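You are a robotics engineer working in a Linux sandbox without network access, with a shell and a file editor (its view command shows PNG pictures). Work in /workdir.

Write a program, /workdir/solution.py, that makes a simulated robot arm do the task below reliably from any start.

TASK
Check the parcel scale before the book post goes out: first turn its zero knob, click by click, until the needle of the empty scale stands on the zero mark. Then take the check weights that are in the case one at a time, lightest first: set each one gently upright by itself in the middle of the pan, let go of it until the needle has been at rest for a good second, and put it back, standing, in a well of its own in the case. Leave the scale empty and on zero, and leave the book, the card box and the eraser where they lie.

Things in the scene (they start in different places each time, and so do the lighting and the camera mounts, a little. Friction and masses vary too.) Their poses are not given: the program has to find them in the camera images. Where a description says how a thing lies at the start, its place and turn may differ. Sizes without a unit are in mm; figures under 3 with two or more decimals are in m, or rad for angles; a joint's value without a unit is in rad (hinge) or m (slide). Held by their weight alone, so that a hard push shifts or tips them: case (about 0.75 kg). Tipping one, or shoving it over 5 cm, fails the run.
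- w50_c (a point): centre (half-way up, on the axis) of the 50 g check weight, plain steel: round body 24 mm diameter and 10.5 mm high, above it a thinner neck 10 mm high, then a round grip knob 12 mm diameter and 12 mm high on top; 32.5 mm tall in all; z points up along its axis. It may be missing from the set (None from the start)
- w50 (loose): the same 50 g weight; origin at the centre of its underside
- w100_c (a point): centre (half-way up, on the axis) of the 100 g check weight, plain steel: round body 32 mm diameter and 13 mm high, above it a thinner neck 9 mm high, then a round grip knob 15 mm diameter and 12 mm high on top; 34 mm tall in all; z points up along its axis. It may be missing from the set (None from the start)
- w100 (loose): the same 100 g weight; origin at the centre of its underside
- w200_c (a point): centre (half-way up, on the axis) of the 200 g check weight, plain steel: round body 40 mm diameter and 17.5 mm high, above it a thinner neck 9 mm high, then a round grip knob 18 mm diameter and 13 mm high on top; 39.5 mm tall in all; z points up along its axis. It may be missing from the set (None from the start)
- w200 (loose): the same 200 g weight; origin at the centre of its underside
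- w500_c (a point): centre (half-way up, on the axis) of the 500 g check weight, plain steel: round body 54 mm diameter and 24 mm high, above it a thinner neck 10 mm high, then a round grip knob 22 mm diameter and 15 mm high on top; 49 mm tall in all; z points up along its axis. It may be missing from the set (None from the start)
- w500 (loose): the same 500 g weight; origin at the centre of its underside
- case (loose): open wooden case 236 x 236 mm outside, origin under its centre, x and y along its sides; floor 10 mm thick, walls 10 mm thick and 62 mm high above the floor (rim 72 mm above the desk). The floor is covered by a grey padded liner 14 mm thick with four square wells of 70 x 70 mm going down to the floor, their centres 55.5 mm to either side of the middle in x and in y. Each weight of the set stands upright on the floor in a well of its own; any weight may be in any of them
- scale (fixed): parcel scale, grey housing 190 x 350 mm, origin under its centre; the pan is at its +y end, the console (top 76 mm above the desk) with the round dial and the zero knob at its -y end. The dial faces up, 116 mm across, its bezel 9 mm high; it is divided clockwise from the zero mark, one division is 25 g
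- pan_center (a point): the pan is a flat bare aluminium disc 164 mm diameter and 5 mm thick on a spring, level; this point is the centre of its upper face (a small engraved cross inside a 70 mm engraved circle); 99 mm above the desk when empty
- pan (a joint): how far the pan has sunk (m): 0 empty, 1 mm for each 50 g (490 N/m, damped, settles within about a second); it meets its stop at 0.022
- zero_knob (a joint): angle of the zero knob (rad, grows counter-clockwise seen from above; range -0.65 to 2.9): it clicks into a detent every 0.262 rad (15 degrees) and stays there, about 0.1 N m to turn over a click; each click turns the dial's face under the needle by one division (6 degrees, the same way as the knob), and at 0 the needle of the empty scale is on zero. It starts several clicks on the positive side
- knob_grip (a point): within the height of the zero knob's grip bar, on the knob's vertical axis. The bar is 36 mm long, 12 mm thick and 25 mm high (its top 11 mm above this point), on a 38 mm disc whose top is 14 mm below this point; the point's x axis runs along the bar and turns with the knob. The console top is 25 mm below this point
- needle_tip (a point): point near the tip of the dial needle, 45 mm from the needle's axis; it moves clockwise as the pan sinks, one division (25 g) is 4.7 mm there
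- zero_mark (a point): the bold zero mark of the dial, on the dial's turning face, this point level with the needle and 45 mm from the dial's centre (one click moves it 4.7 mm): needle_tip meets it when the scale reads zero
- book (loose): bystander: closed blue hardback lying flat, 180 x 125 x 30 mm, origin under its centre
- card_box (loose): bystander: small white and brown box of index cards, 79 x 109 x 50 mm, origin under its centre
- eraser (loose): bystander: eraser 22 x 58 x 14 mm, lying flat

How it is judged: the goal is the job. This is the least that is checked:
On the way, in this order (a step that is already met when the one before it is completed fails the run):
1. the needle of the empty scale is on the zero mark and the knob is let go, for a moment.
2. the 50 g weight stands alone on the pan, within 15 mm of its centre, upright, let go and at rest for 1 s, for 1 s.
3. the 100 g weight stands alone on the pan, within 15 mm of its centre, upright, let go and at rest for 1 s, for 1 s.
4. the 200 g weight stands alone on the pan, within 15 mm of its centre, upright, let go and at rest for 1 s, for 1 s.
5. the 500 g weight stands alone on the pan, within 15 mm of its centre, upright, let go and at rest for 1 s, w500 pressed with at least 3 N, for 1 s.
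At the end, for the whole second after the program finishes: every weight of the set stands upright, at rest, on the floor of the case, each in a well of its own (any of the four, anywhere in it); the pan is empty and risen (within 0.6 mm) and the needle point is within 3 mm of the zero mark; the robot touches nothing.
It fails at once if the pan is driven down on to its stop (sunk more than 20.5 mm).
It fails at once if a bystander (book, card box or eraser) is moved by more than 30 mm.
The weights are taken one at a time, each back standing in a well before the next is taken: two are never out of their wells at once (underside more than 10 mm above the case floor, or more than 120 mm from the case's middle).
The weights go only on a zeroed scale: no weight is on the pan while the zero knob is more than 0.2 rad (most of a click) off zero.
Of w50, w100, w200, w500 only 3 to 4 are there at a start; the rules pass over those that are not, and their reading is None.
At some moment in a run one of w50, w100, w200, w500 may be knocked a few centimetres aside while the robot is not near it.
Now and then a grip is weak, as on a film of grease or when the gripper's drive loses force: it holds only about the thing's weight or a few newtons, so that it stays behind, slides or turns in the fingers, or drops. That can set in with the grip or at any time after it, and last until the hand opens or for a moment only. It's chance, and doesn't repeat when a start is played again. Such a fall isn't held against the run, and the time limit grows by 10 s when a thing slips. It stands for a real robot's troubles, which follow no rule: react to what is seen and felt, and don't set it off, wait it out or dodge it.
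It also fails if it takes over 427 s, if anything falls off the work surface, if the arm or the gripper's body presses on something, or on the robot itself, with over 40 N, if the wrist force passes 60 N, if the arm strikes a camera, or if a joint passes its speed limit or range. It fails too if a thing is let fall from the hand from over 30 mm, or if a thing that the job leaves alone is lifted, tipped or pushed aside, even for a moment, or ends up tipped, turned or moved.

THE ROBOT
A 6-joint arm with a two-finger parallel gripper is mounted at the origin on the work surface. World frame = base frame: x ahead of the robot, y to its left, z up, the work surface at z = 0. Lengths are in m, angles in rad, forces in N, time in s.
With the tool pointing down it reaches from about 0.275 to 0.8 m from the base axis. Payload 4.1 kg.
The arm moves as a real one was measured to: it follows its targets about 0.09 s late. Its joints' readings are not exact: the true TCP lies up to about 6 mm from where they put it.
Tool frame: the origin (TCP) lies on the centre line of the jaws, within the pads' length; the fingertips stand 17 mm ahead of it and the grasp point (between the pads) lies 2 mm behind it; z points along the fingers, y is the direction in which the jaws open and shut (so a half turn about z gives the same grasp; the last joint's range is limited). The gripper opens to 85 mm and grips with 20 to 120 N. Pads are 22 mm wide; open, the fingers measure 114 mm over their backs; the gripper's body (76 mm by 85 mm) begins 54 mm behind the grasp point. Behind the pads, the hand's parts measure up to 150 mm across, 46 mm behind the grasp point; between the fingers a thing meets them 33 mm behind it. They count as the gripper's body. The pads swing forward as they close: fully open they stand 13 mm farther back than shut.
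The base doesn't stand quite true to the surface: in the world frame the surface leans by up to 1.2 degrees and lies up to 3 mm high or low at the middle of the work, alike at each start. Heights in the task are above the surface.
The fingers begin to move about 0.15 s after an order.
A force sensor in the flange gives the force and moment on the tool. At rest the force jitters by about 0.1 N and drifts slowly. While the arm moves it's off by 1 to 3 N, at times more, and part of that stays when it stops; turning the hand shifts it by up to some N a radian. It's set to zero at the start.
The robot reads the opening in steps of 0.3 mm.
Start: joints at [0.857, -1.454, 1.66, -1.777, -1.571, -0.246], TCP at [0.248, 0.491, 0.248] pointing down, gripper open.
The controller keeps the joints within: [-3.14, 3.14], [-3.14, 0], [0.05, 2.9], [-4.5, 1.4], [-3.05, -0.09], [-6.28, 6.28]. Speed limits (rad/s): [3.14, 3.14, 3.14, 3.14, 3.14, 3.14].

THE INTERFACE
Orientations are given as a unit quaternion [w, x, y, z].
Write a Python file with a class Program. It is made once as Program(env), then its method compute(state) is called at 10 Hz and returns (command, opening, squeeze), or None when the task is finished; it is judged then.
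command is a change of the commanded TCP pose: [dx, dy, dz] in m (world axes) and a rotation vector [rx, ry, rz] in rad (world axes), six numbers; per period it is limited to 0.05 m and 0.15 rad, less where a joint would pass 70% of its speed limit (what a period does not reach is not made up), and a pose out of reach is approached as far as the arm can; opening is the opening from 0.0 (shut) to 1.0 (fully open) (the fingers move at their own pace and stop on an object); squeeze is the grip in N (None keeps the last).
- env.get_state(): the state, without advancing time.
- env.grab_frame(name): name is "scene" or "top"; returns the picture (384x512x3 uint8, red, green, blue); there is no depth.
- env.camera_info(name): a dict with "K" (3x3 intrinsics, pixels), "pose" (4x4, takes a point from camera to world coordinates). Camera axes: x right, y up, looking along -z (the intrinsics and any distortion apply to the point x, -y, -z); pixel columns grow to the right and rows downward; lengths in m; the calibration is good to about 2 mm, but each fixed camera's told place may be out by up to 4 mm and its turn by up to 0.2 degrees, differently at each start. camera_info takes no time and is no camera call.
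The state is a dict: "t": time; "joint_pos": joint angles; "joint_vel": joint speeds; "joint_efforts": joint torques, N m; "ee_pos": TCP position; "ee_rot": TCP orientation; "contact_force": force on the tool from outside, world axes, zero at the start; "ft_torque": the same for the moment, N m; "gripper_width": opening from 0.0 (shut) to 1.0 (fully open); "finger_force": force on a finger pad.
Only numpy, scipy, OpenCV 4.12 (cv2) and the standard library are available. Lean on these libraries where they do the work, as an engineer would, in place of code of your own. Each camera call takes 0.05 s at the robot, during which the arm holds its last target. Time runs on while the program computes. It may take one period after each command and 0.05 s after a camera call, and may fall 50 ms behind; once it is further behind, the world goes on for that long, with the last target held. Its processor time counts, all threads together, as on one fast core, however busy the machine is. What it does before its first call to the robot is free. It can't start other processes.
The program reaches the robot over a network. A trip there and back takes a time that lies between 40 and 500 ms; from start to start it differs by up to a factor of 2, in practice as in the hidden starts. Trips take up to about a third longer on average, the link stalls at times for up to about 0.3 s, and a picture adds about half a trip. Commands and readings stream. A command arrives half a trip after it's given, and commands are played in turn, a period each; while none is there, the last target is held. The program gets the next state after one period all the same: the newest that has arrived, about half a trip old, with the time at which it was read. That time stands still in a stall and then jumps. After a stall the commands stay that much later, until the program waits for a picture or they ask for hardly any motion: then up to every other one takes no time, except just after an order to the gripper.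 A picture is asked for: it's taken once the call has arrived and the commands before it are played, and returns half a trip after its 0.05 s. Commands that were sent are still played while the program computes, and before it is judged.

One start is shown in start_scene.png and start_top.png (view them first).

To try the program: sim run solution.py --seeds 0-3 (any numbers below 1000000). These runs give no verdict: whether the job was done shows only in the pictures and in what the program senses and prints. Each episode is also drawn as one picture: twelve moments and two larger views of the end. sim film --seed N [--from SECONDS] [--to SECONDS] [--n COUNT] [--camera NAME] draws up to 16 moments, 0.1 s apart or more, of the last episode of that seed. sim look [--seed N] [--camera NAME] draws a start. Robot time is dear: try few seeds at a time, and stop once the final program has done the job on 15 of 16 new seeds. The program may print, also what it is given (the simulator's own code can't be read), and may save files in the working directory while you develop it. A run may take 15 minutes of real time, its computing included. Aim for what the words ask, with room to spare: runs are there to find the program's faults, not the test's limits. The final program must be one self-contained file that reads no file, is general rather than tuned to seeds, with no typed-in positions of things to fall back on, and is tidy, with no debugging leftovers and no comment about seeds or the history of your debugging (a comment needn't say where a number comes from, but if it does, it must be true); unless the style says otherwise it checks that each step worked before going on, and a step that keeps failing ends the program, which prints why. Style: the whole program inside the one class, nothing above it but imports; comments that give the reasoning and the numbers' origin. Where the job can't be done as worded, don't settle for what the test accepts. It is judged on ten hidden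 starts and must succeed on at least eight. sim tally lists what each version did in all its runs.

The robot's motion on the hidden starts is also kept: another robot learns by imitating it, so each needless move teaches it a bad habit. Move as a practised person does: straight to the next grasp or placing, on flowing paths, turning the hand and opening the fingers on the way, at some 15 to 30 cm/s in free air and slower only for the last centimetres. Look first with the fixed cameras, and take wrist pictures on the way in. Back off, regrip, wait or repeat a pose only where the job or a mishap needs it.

View /workdir/start_scene.png

View /workdir/start_top.png

```bash
cd /workdir; ls -la; sim --help; sim run --help; sim look --help; sim film --help; nproc; python3 -V; python3 -c "import scipy,numpy;print(scipy.__version__,numpy.__version__)"; pip list 2>/dev/null
```

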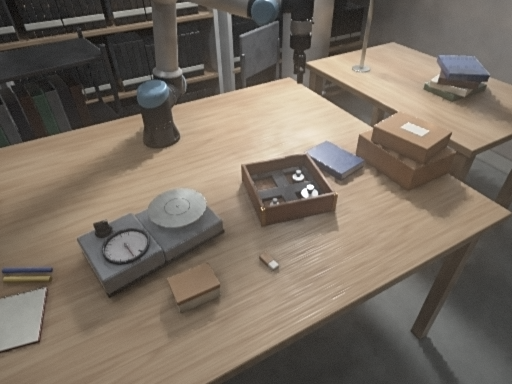

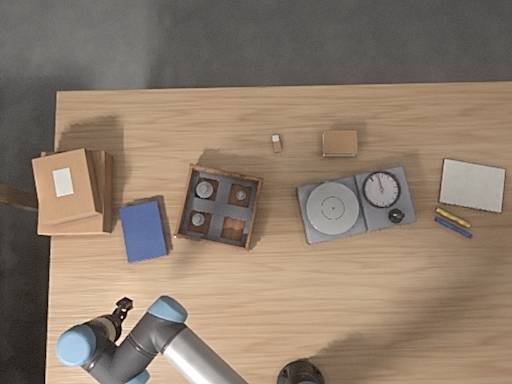

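```text
total 536
drwxr-xr-x  3 agent agent   4096 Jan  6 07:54 .
drwxr-xr-x 23 root  root    4096 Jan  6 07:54 ..
drwxr-xr-x  2 agent agent   4096 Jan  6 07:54 pics
-rw-r--r--  1 agent agent 268650 Jan  1  1970 start_scene.png
-rw-r--r--  1 agent agent 265344 Jan  1  1970 start_top.png
usage: sim [-h] {run,look,film,tally} ...

positional arguments:
  {run,look,film,tally}

options:
  -h, --help            show this help message and exit
usage: sim run [-h] [--seeds SEEDS] [--film] program

positional arguments:
  program

options:
  -h, --help     show this help message and exit
  --seeds SEEDS
  --film
usage: sim look [-h] [--seed SEED] [--camera CAMERA]

options:
  -h, --help       show this help message and exit
  --seed SEED
  --camera CAMERA
usage: sim film [-h] [--seed SEED] [--from START] [--to STOP] [--n N]
                [--camera CAMERA]

options:
  -h, --help       show this help message and exit
  --seed SEED
  --from START
  --to STOP
  --n N
  --camera CAMERA
4
Python 3.13.15
1.16.1 2.3.5
```

```bash
cd /workdir; cat > probe.py <<'E'
import numpy as np, cv2, pickle, time
class Program:
    def __init__(s, env):
        s.env=env; s.n=0
    def compute(s, st):
        e=s.env
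        d={'st':st}
        for c in ('top','scene'):
            d[c+'_info']=e.camera_info(c)
            d[c]=[]
            for i in range(4):
                d[c].append(e.grab_frame(c)); print(c, e.get_state()['t'])
        print(st, d['top_info'], d['scene_info'])
        pickle.dump(d,open('data/p_%d.pkl'%(time.time()*1000),'wb'))
        return None
E
mkdir -p data; time sim run probe.py --seeds 0-1; ls data pics; time sim look --seed 2; ls pics; python3 -c "import matplotlib"
```

```text
seed 0: ran (5.74 s)
  peaks (forces smoothed over 0.04 s; joint_speed as a share of its limit): {'wrist_N': 0.02, 'joint_speed': 0.0}
  printed:
    top 0.3833
    top 0.9417
    top 1.5
    top 2.0667
    scene 2.6167
    scene 3.1667
    scene 3.725
    scene 4.275
    {'t': 0.0, 'joint_pos': array([ 0.856896, -1.4535  ,  1.660008, -1.777296, -1.5708  , -0.24612 ]), 'joint_vel': array([ 0.0012897 , -0.00076921, -0.00257628, -0.00148077, -0.00182532,
           -0.00032886]), 'joint_efforts': array([ 4.45674153e-01, -2.80777046e+01, -2.26320099e+01, -2.50118838e+00,
            2.02440936e-02,  1.55938136e-03]), 'ee_pos': array([0.24798861, 0.49089616, 0.24830186]), 'ee_rot': array([ 3.00340421e-06,  8.51735341e-01,  5.23972241e-01, -3.41855969e-06]), 'contact_force': array([0., 0., 0.]), 'ft_torque': array([-2.93480876e-05, -4.12936968e-04,  2.49789866e-04]), 'finger_force': 0.0, 'gripper_width': 1.0001405152224825} {'K': array([[440.48384162,   0.        , 257.11475454],
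           [  0.        , 440.48384162, 192.97820684],
           [  0.        ,   0.        ,   1.        ]]), 'pose': array([[-0.00594622,  0.98614208, -0.16579637,  0.37723086],
           [-0.99996114, -0.00478476,  0.00740386,  0.12249386],
           [ 0.00650796,  0.16583395,  0.98613222,  1.42894857],
           [ 0.        ,  0.        ,  0.        ,  1.        ]])} {'K': array([[361.40210662,   0.        , 256.47879804],
           [  0.        , 361.40210662, 192.77671488],
           [  0.        ,   0.        ,   1.        ]]), 'pose': array([[ 0.4816205 , -0.58380402,  0.65361653,  1.3011329 ],
           [ 0.87636679,  0.31675187, -0.36283537, -0.26636043],
           [ 0.00479049,  0.74755677,  0.66418064,  0.79948598],
           [ 0.        ,  0.        ,  0.        ,  1.        ]])}
seed 1: ran (5.47 s)
  peaks (forces smoothed over 0.04 s; joint_speed as a share of its limit): {'wrist_N': 0.02, 'joint_speed': 0.0}
  printed:
    top 0.3667
    top 0.8917
    top 1.4
    top 1.9333
    scene 2.4583
    scene 2.9667
    scene 3.4833
    scene 4.0167
    {'t': 0.0, 'joint_pos': array([ 0.856896, -1.4535  ,  1.659996, -1.777308, -1.5708  , -0.246096]), 'joint_vel': array([-0.00060142,  0.00056389, -0.00217294, -0.00045642,  0.00343707,
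            0.00205729]), 'joint_efforts': array([ 4.46477906e-01, -2.80825649e+01, -2.26301755e+01, -2.50063794e+00,
            2.43398400e-02,  3.52835638e-03]), 'ee_pos': array([0.24799327, 0.49090154, 0.24830886]), 'ee_rot': array([-6.04651043e-07,  8.51741628e-01,  5.23962020e-01,  8.02619746e-06]), 'contact_force': array([0., 0., 0.]), 'ft_torque': array([0.00478617, 0.0031906 , 0.00180348]), 'finger_force': 0.0, 'gripper_width': 1.0001405152224825} {'K': array([[440.48384162,   0.        , 257.11475454],
           [  0.        , 440.48384162, 192.97820684],
           [  0.        ,   0.        ,   1.        ]]), 'pose': array([[-0.01999799,  0.98476561, -0.17273322,  0.361906  ],
           [-0.99979877, -0.01942379,  0.00501406,  0.13242912],
           [ 0.00158254,  0.17279873,  0.98495588,  1.45134731],
           [ 0.        ,  0.        ,  0.        ,  1.        ]])} {'K': array([[361.40210662,   0.        , 256.47879804],
           [  0.        , 361.40210662, 192.77671488],
           [  0.        ,   0.        ,   1.        ]]), 'pose': array([[ 0.50569181, -0.55455991,  0.66086239,  1.30353347],
           [ 0.86266329,  0.31672152, -0.39433429, -0.28854851],
           [ 0.00937265,  0.76951334,  0.63856195,  0.76317036],
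           [ 0.        ,  0.        ,  0.        ,  1.        ]])}
2 run
data:
p_1799222151511.pkl
p_1799222151889.pkl

pics:
picture: /workdir/pics/look_1.png
look_1.png

real	0m6.011s
user	0m0.023s
sys	0m0.007s

real	0m1.636s
user	0m0.020s
sys	0m0.008s
Traceback (most recent call last):
  File "<string>", line 1, in <module>
    import matplotlib
ModuleNotFoundError: No module named 'matplotlib'
```

View /workdir/pics/look_1.png

```bash
cd /workdir; ls -R run; cat > v.py <<'E'
import pickle,glob,cv2,numpy as np
fs=sorted(glob.glob('data/p_*.pkl'))
d=pickle.load(open(fs[0],'rb'))
t=np.array(d['top'],float); s=np.array(d['scene'],float)
print(t.std(0,ddof=1).mean(), s.std(0,ddof=1).mean())
def up(a,k): return cv2.resize(a.astype(np.uint8)[...,::-1],None,fx=k,fy=k,interpolation=cv2.INTER_CUBIC)
cv2.imwrite('pics/a.png',np.vstack([up(t[0][140:270,160:430],5),up(t.mean(0)[140:270,160:430],5)]))
cv2.imwrite('pics/b.png',np.vstack([up(s[0][140:300,70:350],5),up(s.mean(0)[140:300,70:350],5)]))
E
python3 v.py; python3 -c "import cv2;print(cv2.imread('pics/look_1.png').shape)"
```

View /workdir/pics/a.png

View /workdir/pics/b.png

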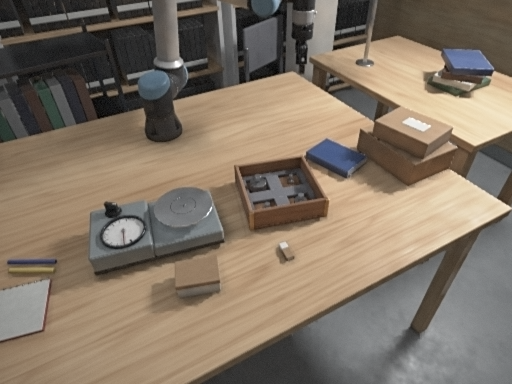

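```text
1.9573586726916115 1.4274993055569278
(384, 512, 3)
ls: cannot access 'run': No such file or directory
```

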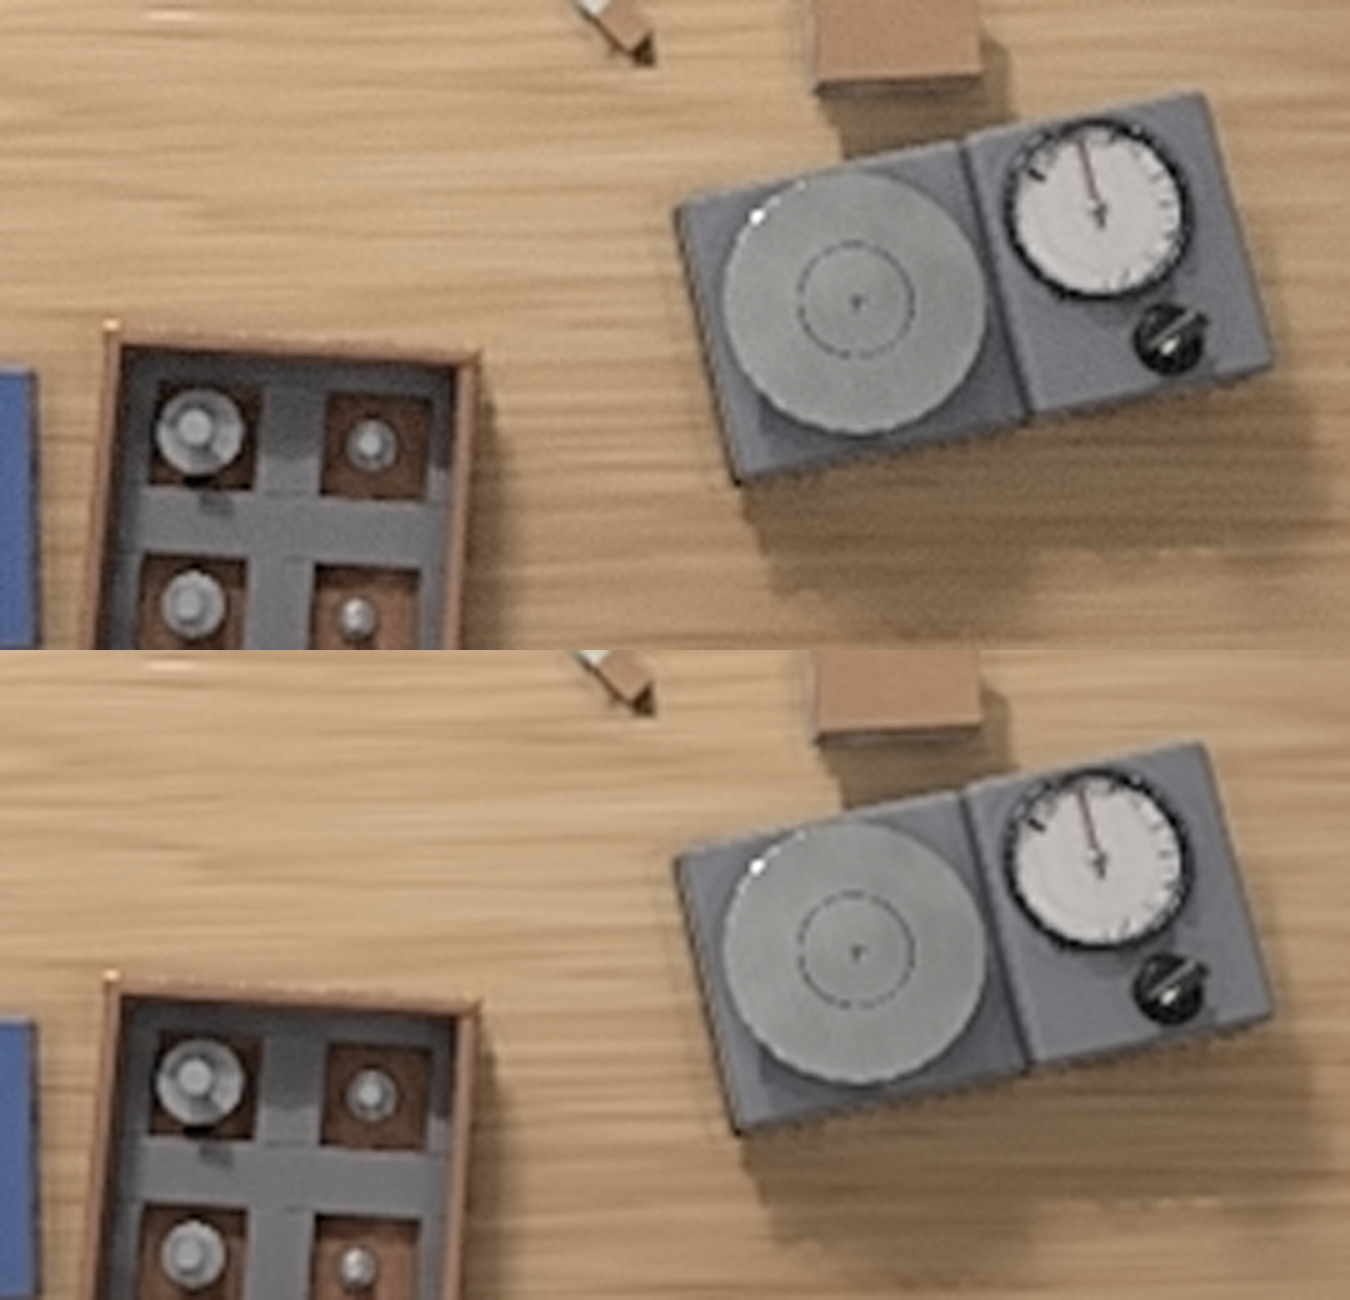

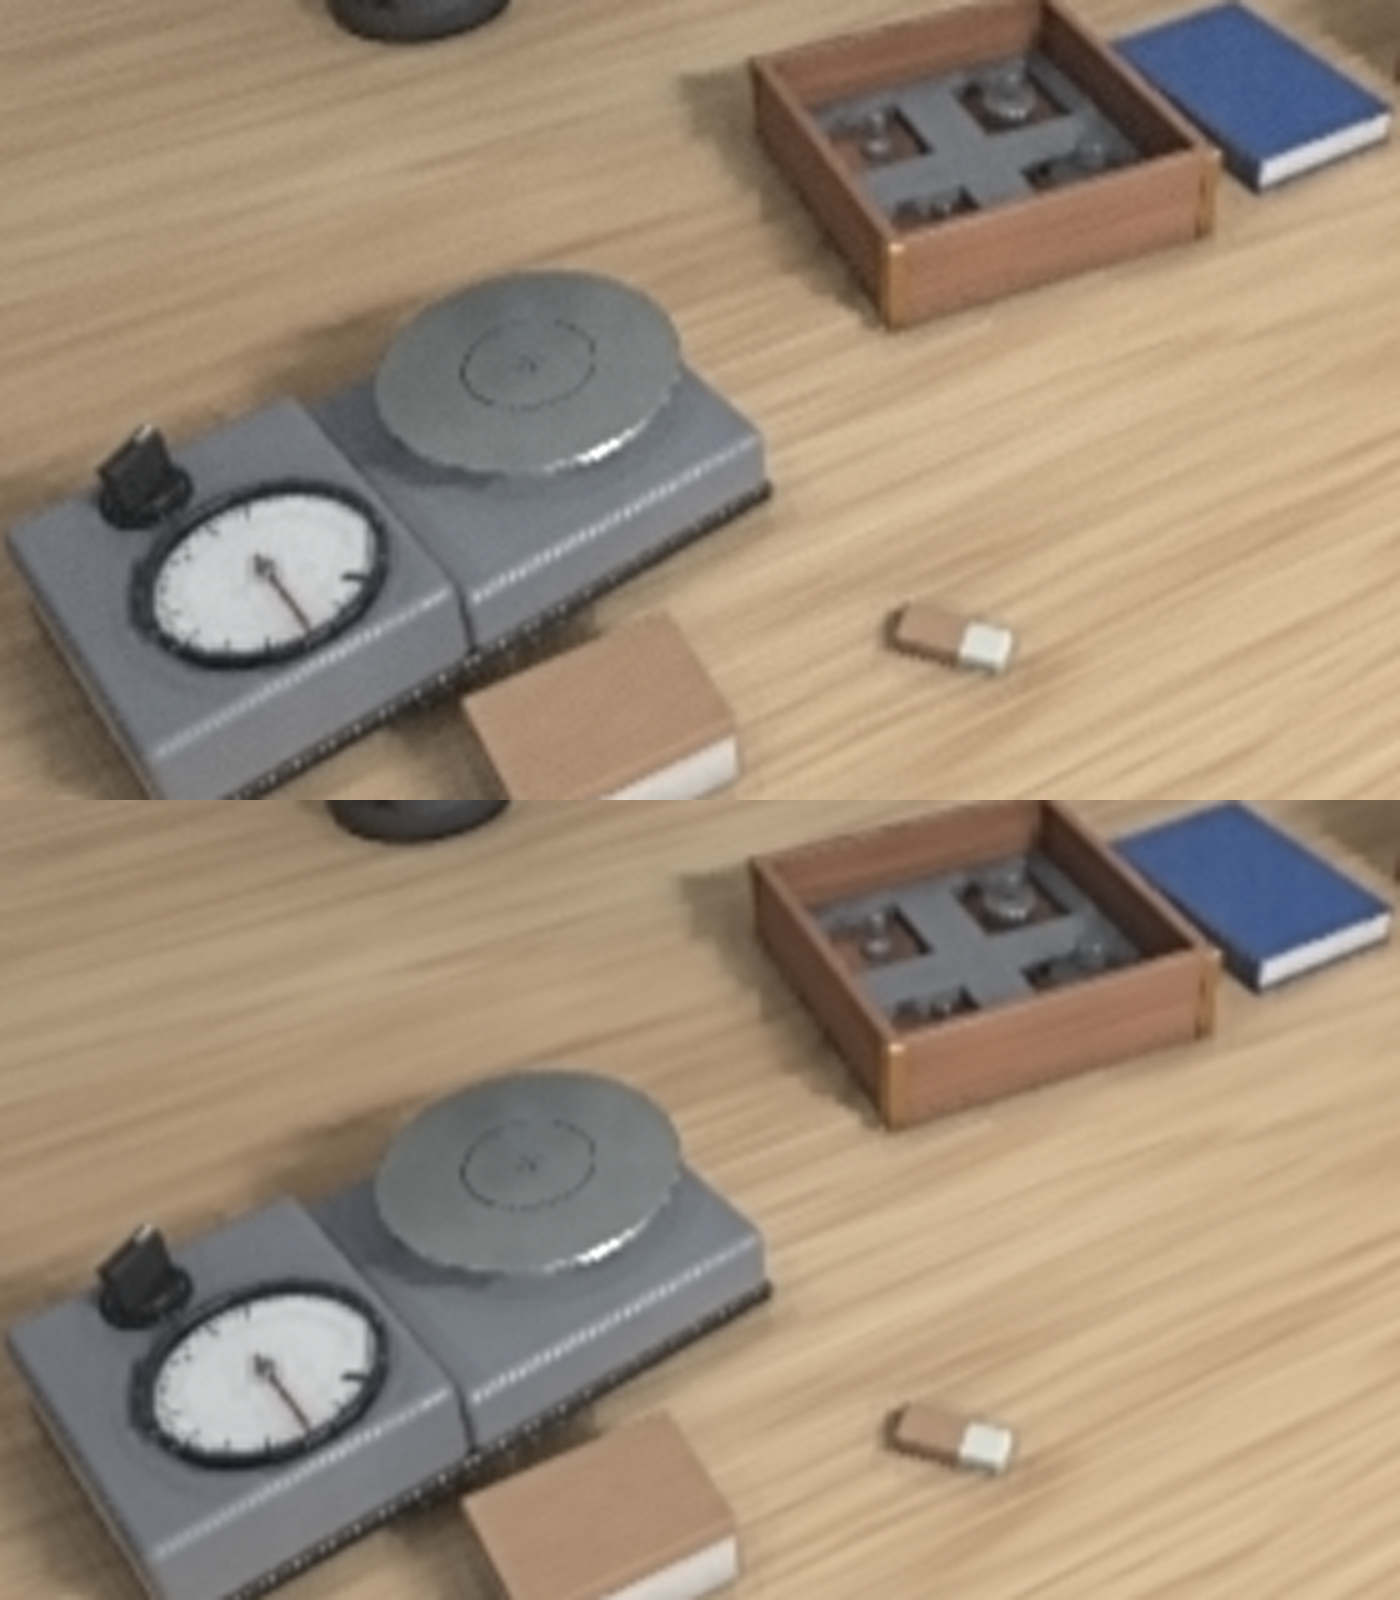

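```bash
cd /workdir; sed -i 's/range(4)/range(1)/; s/; print(c, e.get_state()\[.t.\])//; s/print(st, d.*/print(d["top_info"]["pose"][:3,3], e.get_state()["t"])/' probe.py; sim run probe.py --seeds 2-25 | grep -v peaks | grep -v printed| paste - - ; ls data | wc -l
cat > v.py <<'E'
import pickle,glob,cv2,numpy as np
fs=sorted(glob.glob('data/p_*.pkl'))
D=[pickle.load(open(f,'rb')) for f in fs]
for i,d in enumerate(D): print(i,d['top_info']['pose'][:3,3])
ims=[d['top'][0][80:320,90:490,::-1] for d in D[:24]]
cv2.imwrite('pics/a.png',np.vstack([np.hstack(ims[i:i+4]) for i in range(0,24,4)]))
ims=[d['scene'][0][100:340,20:420,::-1] for d in D[:24]]
cv2.imwrite('pics/b.png',np.vstack([np.hstack(ims[i:i+4]) for i in range(0,24,4)]))
E
python3 v.py
```

View /workdir/pics/a.png

View /workdir/pics/b.png

```text
seed 2: ran (2.33 s)	    [0.37154198 0.15035703 1.45445394] 0.875
seed 3: ran (2.51 s)	    [0.38478544 0.13344191 1.45604664] 1.025
seed 4: ran (2.47 s)	    [0.3624961  0.11963905 1.45568521] 0.9833
seed 5: ran (2.58 s)	    [0.3709328  0.14487989 1.44274682] 1.0833
seed 6: ran (2.26 s)	    [0.39896783 0.11838926 1.44422756] 0.8167
seed 7: ran (2.43 s)	    [0.35941925 0.12397284 1.43485601] 0.9667
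seed 8: ran (2.03 s)	    [0.39293764 0.14247059 1.44589599] 0.625
seed 9: ran (2.43 s)	    [0.36991845 0.13128965 1.45516375] 0.9583
seed 10: ran (2.07 s)	    [0.39739117 0.12461022 1.461726  ] 0.6583
seed 11: ran (2.55 s)	    [0.36879259 0.12503091 1.46121201] 1.0583
seed 12: ran (2.3 s)	    [0.38159848 0.13941331 1.44458425] 0.85
seed 13: ran (2.09 s)	    [0.39511622 0.12954796 1.45678907] 0.675
seed 14: ran (2.07 s)	    [0.39235936 0.13087505 1.44819446] 0.6583
seed 15: ran (2.45 s)	    [0.36713931 0.13729766 1.45517369] 0.975
seed 16: ran (2.07 s)	    [0.37322909 0.11041306 1.45264599] 0.65
seed 17: ran (2.53 s)	    [0.40016066 0.14400579 1.44150041] 1.05
seed 18: ran (2.18 s)	    [0.38091225 0.11593709 1.45584543] 0.75
seed 19: ran (2.21 s)	    [0.39345359 0.12421803 1.45090327] 0.775
seed 20: ran (2.19 s)	    [0.39313575 0.15001089 1.45566125] 0.7667
seed 21: ran (2.37 s)	    [0.39292905 0.1489615  1.43910397] 0.9083
seed 22: ran (2.26 s)	    [0.36702097 0.12152789 1.42734942] 0.8167
seed 23: ran (2.47 s)	    [0.38374283 0.13788568 1.46389028] 0.9917
seed 24: ran (2.32 s)	    [0.38391849 0.15132563 1.44419517] 0.8667
seed 25: ran (2.28 s)	    [0.36890185 0.11773323 1.45996287] 0.8333
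24 run	
26
0 [0.361906   0.13242912 1.45134731]
1 [0.37723086 0.12249386 1.42894857]
2 [0.37154198 0.15035703 1.45445394]
3 [0.3624961  0.11963905 1.45568521]
4 [0.3709328  0.14487989 1.44274682]
5 [0.38478544 0.13344191 1.45604664]
6 [0.39896783 0.11838926 1.44422756]
7 [0.39293764 0.14247059 1.44589599]
8 [0.36991845 0.13128965 1.45516375]
9 [0.35941925 0.12397284 1.43485601]
10 [0.39739117 0.12461022 1.461726  ]
11 [0.38159848 0.13941331 1.44458425]
12 [0.36879259 0.12503091 1.46121201]
13 [0.39511622 0.12954796 1.45678907]
14 [0.39235936 0.13087505 1.44819446]
15 [0.37322909 0.11041306 1.45264599]
16 [0.36713931 0.13729766 1.45517369]
17 [0.40016066 0.14400579 1.44150041]
18 [0.38091225 0.11593709 1.45584543]
19 [0.39313575 0.15001089 1.45566125]
20 [0.39345359 0.12421803 1.45090327]
21 [0.39292905 0.1489615  1.43910397]
22 [0.36702097 0.12152789 1.42734942]
23 [0.38391849 0.15132563 1.44419517]
24 [0.38374283 0.13788568 1.46389028]
25 [0.36890185 0.11773323 1.45996287]
```

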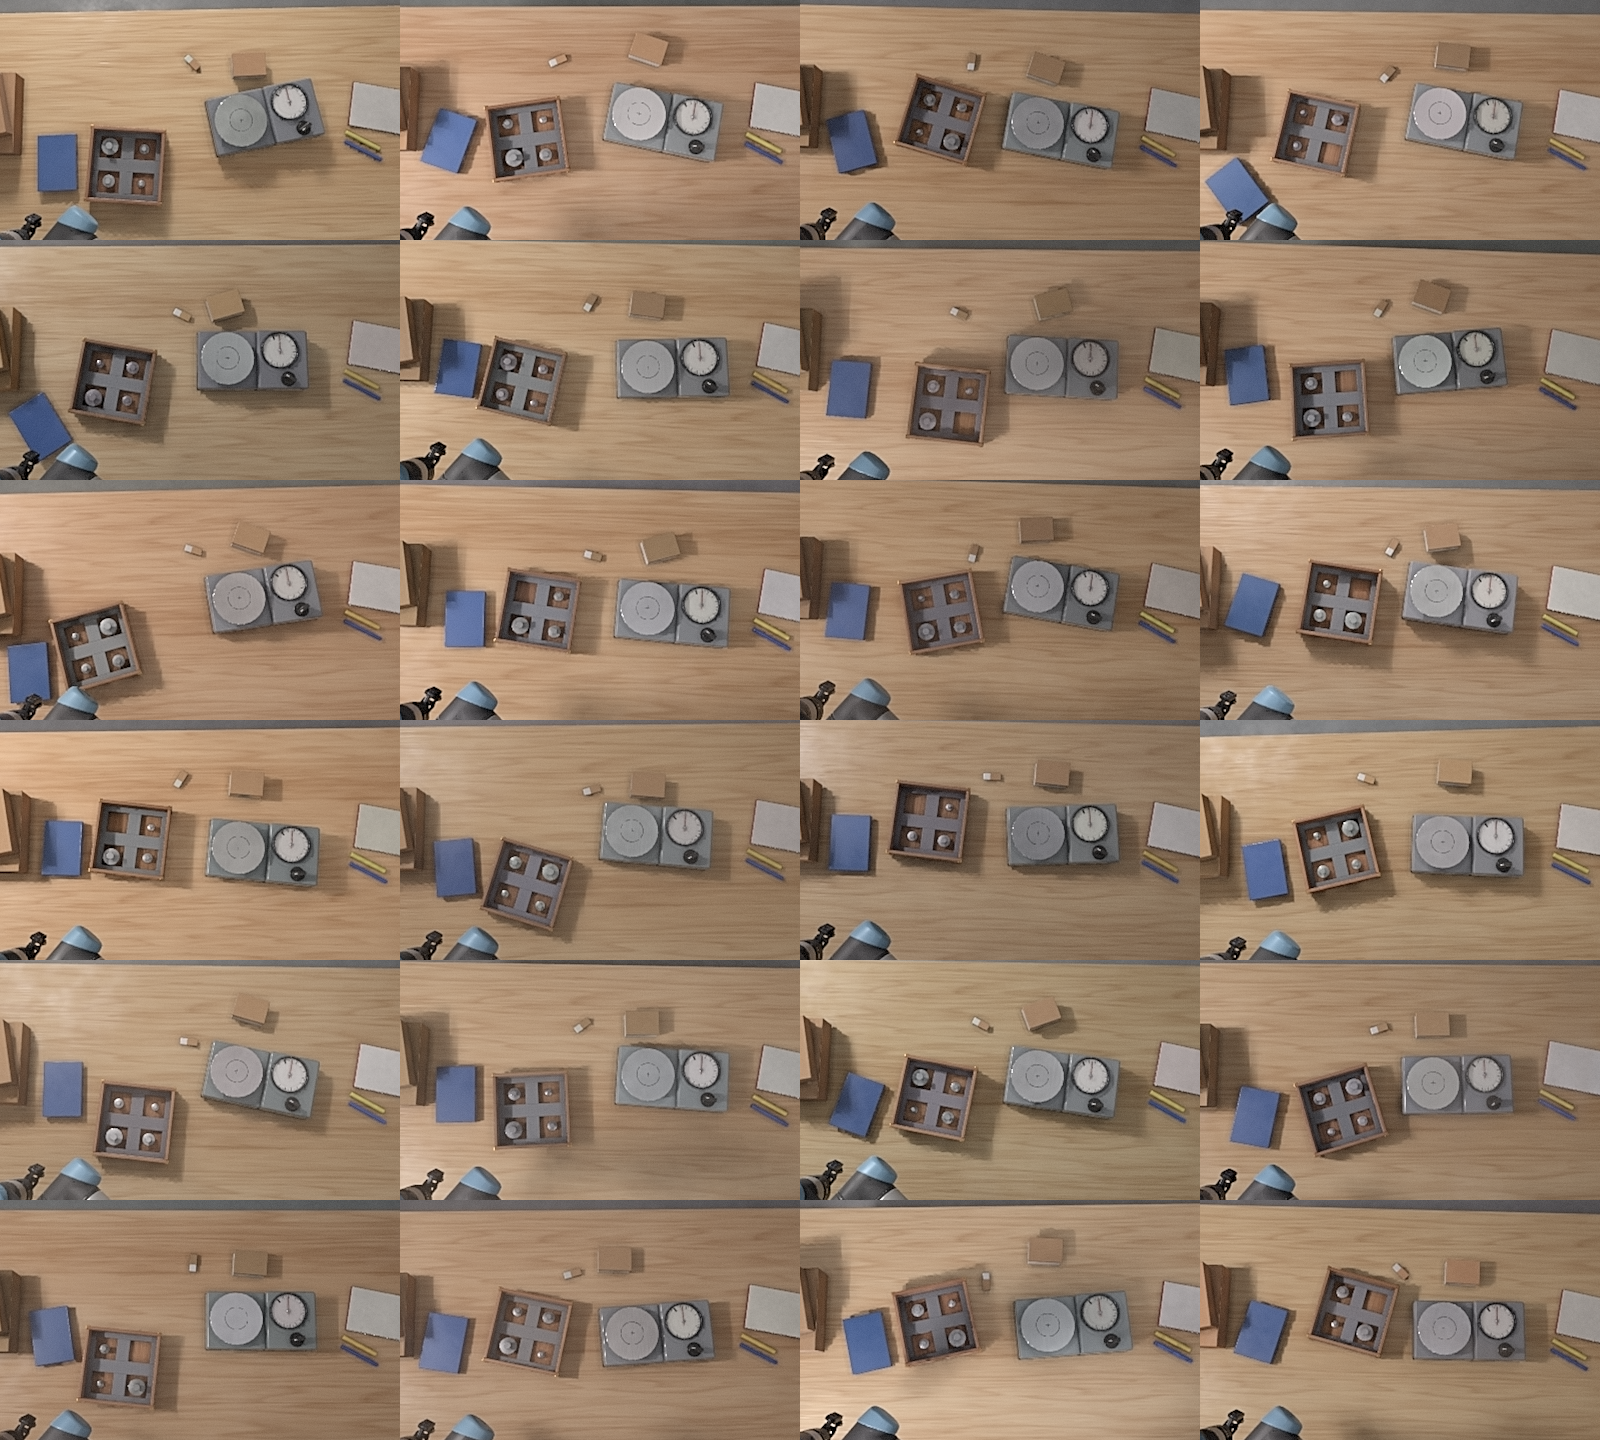

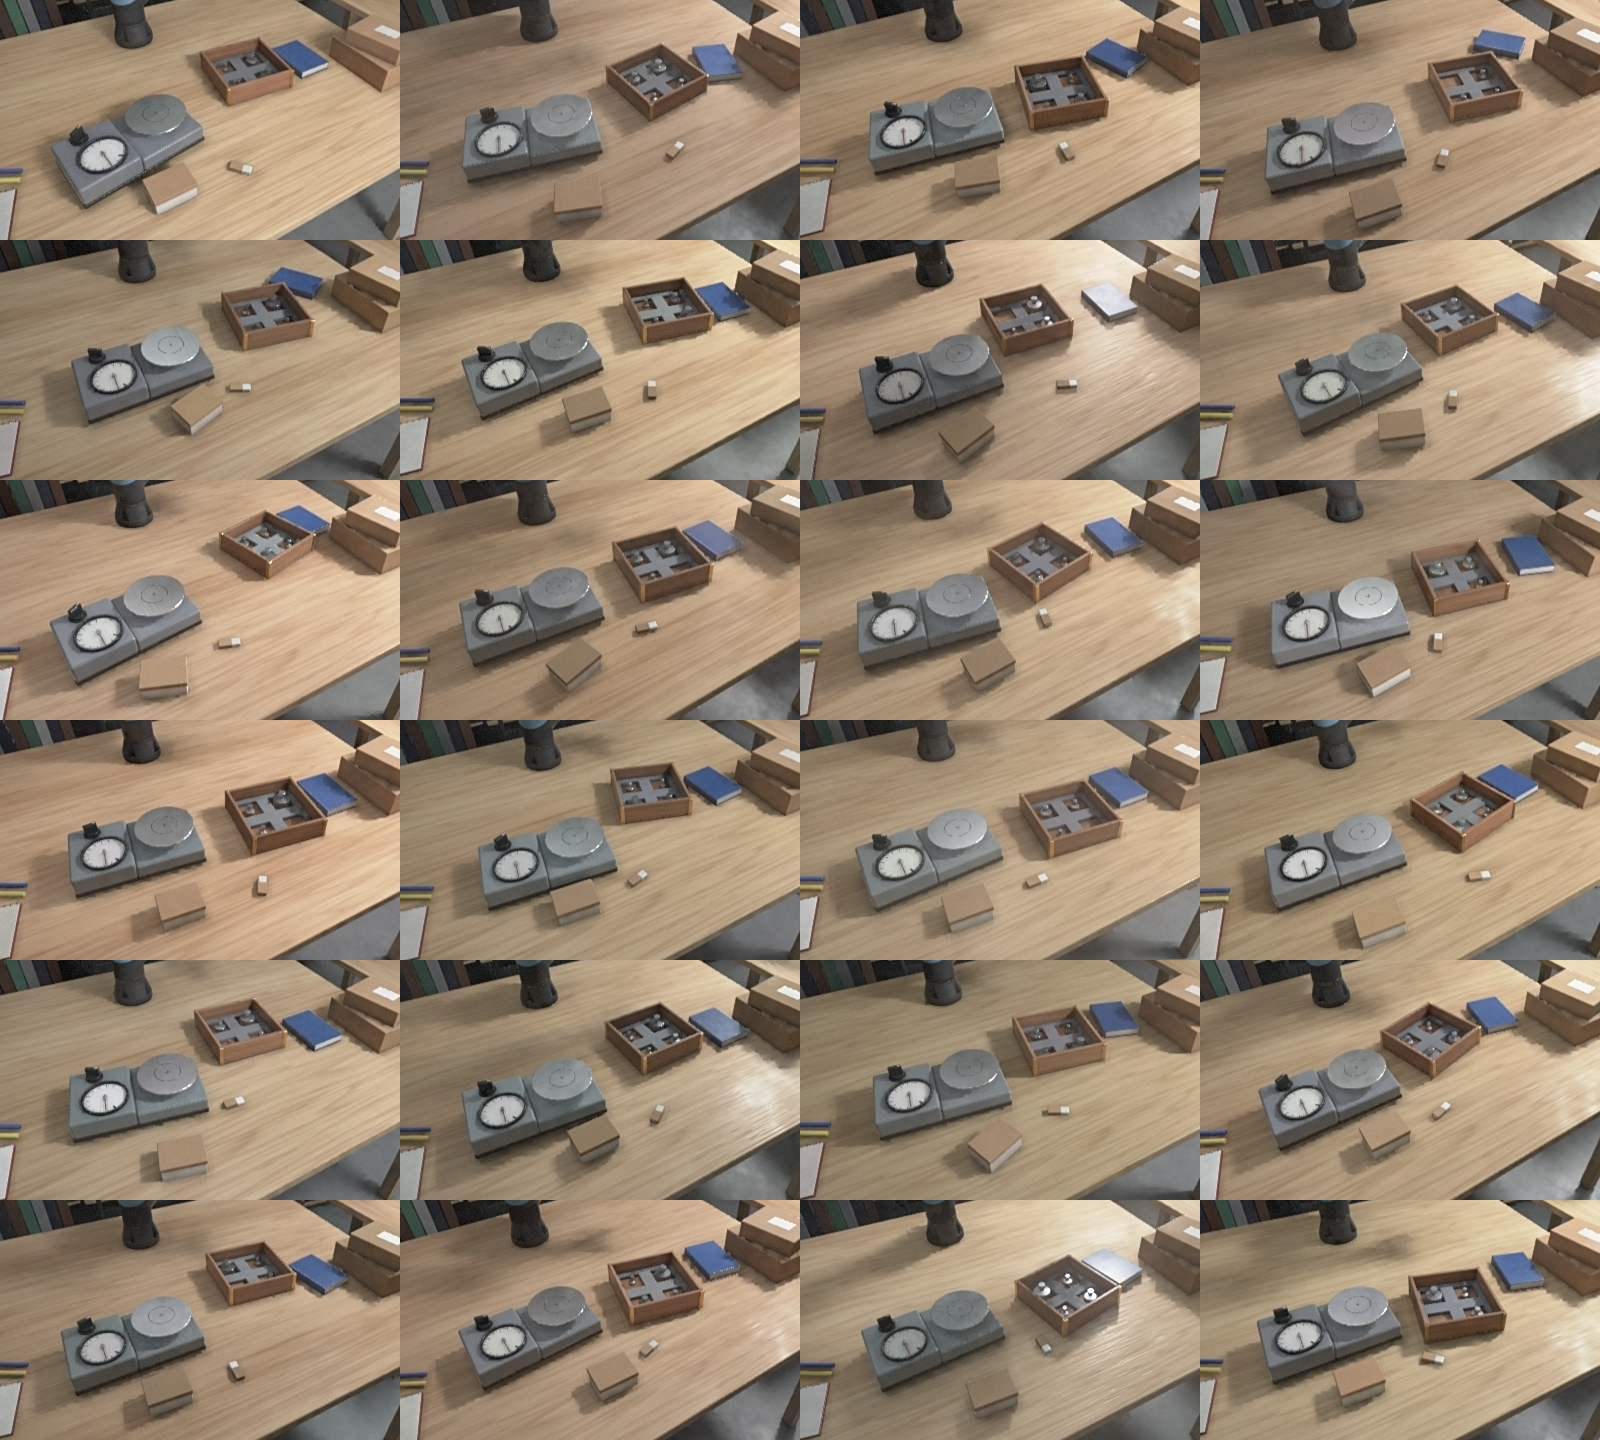

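```bash
cd /workdir; cat > lib.py <<'E'
import pickle,glob,cv2,numpy as np
from scipy import optimize,ndimage
def load(): return [pickle.load(open(f,'rb')) for f in sorted(glob.glob('data/p_*.pkl'))]
def proj(info,P):
    T=info['pose'];K=info['K']
    c=(np.asarray(P)-T[:3,3])@T[:3,:3]
    return np.stack([K[0,0]*c[...,0]/-c[...,2]+K[0,2],K[1,1]*c[...,1]/c[...,2]+K[1,2]],-1)
def samp(img,info,P):
    uv=proj(info,P).astype(np.float32)
    return cv2.remap(img.astype(np.float32),uv[...,0],uv[...,1],cv2.INTER_CUBIC,borderMode=cv2.BORDER_REPLICATE)
def rect(img,info,c,yaw,z,hx,hy,res):
    x,y=np.meshgrid(np.arange(-hx,hx+res/2,res),np.arange(hy,-hy-res/2,-res))
    C,S=np.cos(yaw),np.sin(yaw)
    return samp(img,info,np.stack([c[0]+C*x-S*y,c[1]+S*x+C*y,0*x+z],-1))
def save(n,a): cv2.imwrite('pics/'+n+'.png',np.clip(a,0,255).astype(np.uint8)[...,::-1] if a.ndim==3 else np.clip(a,0,255).astype(np.uint8))
def tile(L,n):
    L=list(L)+[L[0]*0]*(-len(L)%n)
    return np.vstack([np.hstack(L[i:i+n]) for i in range(0,len(L),n)])
def circ(img,info,c,z,r,sign,reach=.008):
    g=img.astype(np.float32).mean(2);c=np.array(c,float)
    a=np.linspace(0,2*np.pi,72,endpoint=False);n=np.stack([np.cos(a),np.sin(a)],1)
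    for it in range(3):
        s=np.arange(-reach,reach,.00025)
        P=c+n[:,None]*(r+s)[None,:,None]
        v=samp(g,info,np.dstack([P,np.full(P.shape[:2],z)]))
        d=ndimage.gaussian_filter1d(v,4,axis=1,order=1); d=d*sign if sign else abs(d)
        o=s[d.argmax(1)]
        f=optimize.least_squares(lambda p:n@p[:2]+p[2]-o,[0,0,0],loss='cauchy',f_scale=.001).x
        c+=f[:2];r+=f[2];reach=.004
    return c,r
E
cat > v.py <<'E'
from lib import *
D=load();out=[];R=[];S=[];F=[];S2=[]
res=.003
x,y=np.meshgrid(*[np.arange(-21,22)*res]*2);r=np.hypot(x,y)
t=np.where(r<.049,1,np.where(r<.058,0,.5)).astype(np.float32)
for d in D:
    im=d['top'][0];inf=d['top_info']
    g=rect(im,inf,(.55,0),0,.08,.36,.66,res).min(2)
    m=cv2.matchTemplate(g,t,cv2.TM_CCOEFF_NORMED);_,mx,_,l=cv2.minMaxLoc(m)
    c=np.array([.55-.36+(l[0]+21)*res,.66-(l[1]+21)*res])
    c,r1=circ(im,inf,c,.083,.05,-1)
    G=rect(im,inf,c,0,.099,.3,.3,res).min(2)
    x2,y2=np.meshgrid(*[np.arange(-30,31)*res]*2);r2=np.hypot(x2,y2)
    t2=((r2<.082)*1.-(abs(r2-.035)<.002)*.5).astype(np.float32)
    m=cv2.matchTemplate(G,t2,cv2.TM_CCOEFF_NORMED);m[70-35:70+35,70-35:70+35]=0;m[70:]=0;_,mx2,_,l=cv2.minMaxLoc(m)
    p=c+np.array([-.3+(l[0]+30)*res,.3-(l[1]+30)*res])
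    p,rp=circ(im,inf,p,.099,.082,-1)
    print(round(mx,2),round(mx2,2),c.round(4),round(r1,4),p.round(4),round(rp,4),np.linalg.norm(p-c).round(4))
    yaw=np.arctan2(*(p-c)[::-1])-np.pi/2
    S.append(rect(im,inf,(c+p)/2,yaw,.076,.14,.2,.0005))
    S2.append(rect(d['scene'][0],d['scene_info'],(c+p)/2,yaw,.076,.14,.2,.0005))
    F.append((c,p,yaw))
pickle.dump(F,open('F.pkl','wb'))
save('a',np.hstack([np.mean(S,0),np.mean(S2,0)]))
save('b',tile([s[380:780:1,80:480] for s in S[:16]],4))
E
python3 v.py
```

View /workdir/pics/a.png

View /workdir/pics/b.png

```text
0.77 0.75 [ 0.6306 -0.2612] 0.0528 [ 0.573  -0.1017] 0.0815 0.1696
0.77 0.86 [ 0.5908 -0.2764] 0.0527 [ 0.5992 -0.1068] 0.082 0.1698
0.76 0.71 [ 0.5759 -0.2759] 0.0531 [ 0.578  -0.1058] 0.0817 0.1702
0.76 0.85 [ 0.6022 -0.2658] 0.0528 [ 0.6063 -0.0963] 0.0816 0.1695
0.77 0.84 [ 0.5997 -0.2371] 0.0527 [ 0.5749 -0.0693] 0.0818 0.1696
0.75 0.8 [ 0.5805 -0.2771] 0.0532 [ 0.5464 -0.1106] 0.0819 0.1699
0.74 0.85 [ 0.5961 -0.2738] 0.0528 [ 0.577  -0.1044] 0.0818 0.1704
0.76 0.86 [ 0.6254 -0.2358] 0.0532 [ 0.5802 -0.072 ] 0.082 0.1699
0.76 0.77 [ 0.635  -0.2673] 0.0532 [ 0.5867 -0.1044] 0.0817 0.1699
0.77 0.79 [ 0.5738 -0.2795] 0.0531 [ 0.5581 -0.1105] 0.0819 0.1697
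0.77 0.84 [ 0.6092 -0.2799] 0.0528 [ 0.6081 -0.1106] 0.0816 0.1694
0.76 0.77 [ 0.6131 -0.268 ] 0.0531 [ 0.6093 -0.0985] 0.082 0.1696
0.76 0.77 [ 0.5616 -0.2561] 0.0528 [ 0.552  -0.0869] 0.0819 0.1695
0.76 0.79 [ 0.6129 -0.2464] 0.0529 [ 0.6026 -0.0767] 0.0817 0.1701
0.78 0.65 [ 0.6205 -0.2704] 0.0529 [ 0.5847 -0.104 ] 0.0816 0.1702
0.77 0.77 [ 0.5945 -0.2714] 0.0534 [ 0.5781 -0.1021] 0.0817 0.1701
0.77 0.81 [ 0.5907 -0.2471] 0.0529 [ 0.5965 -0.0776] 0.0816 0.1696
0.76 0.74 [ 0.6084 -0.275 ] 0.0528 [ 0.5903 -0.1064] 0.0816 0.1696
0.76 0.75 [ 0.5821 -0.2516] 0.0531 [ 0.5756 -0.0826] 0.0815 0.1691
0.76 0.8 [ 0.5881 -0.2684] 0.0527 [ 0.5582 -0.1004] 0.0819 0.1706
0.77 0.85 [ 0.6205 -0.2685] 0.0529 [ 0.5941 -0.1011] 0.0818 0.1695
0.75 0.73 [ 0.5854 -0.2541] 0.0532 [ 0.5488 -0.0886] 0.0815 0.1694
0.76 0.78 [ 0.596  -0.2766] 0.0528 [ 0.5574 -0.1113] 0.0817 0.1698
0.78 0.81 [ 0.5868 -0.2599] 0.053 [ 0.558  -0.0928] 0.0817 0.1696
0.75 0.87 [ 0.623 -0.252] 0.0532 [ 0.5925 -0.0848] 0.0821 0.17
0.79 0.76 [ 0.5722 -0.2869] 0.0524 [ 0.5536 -0.1184] 0.0812 0.1695
```

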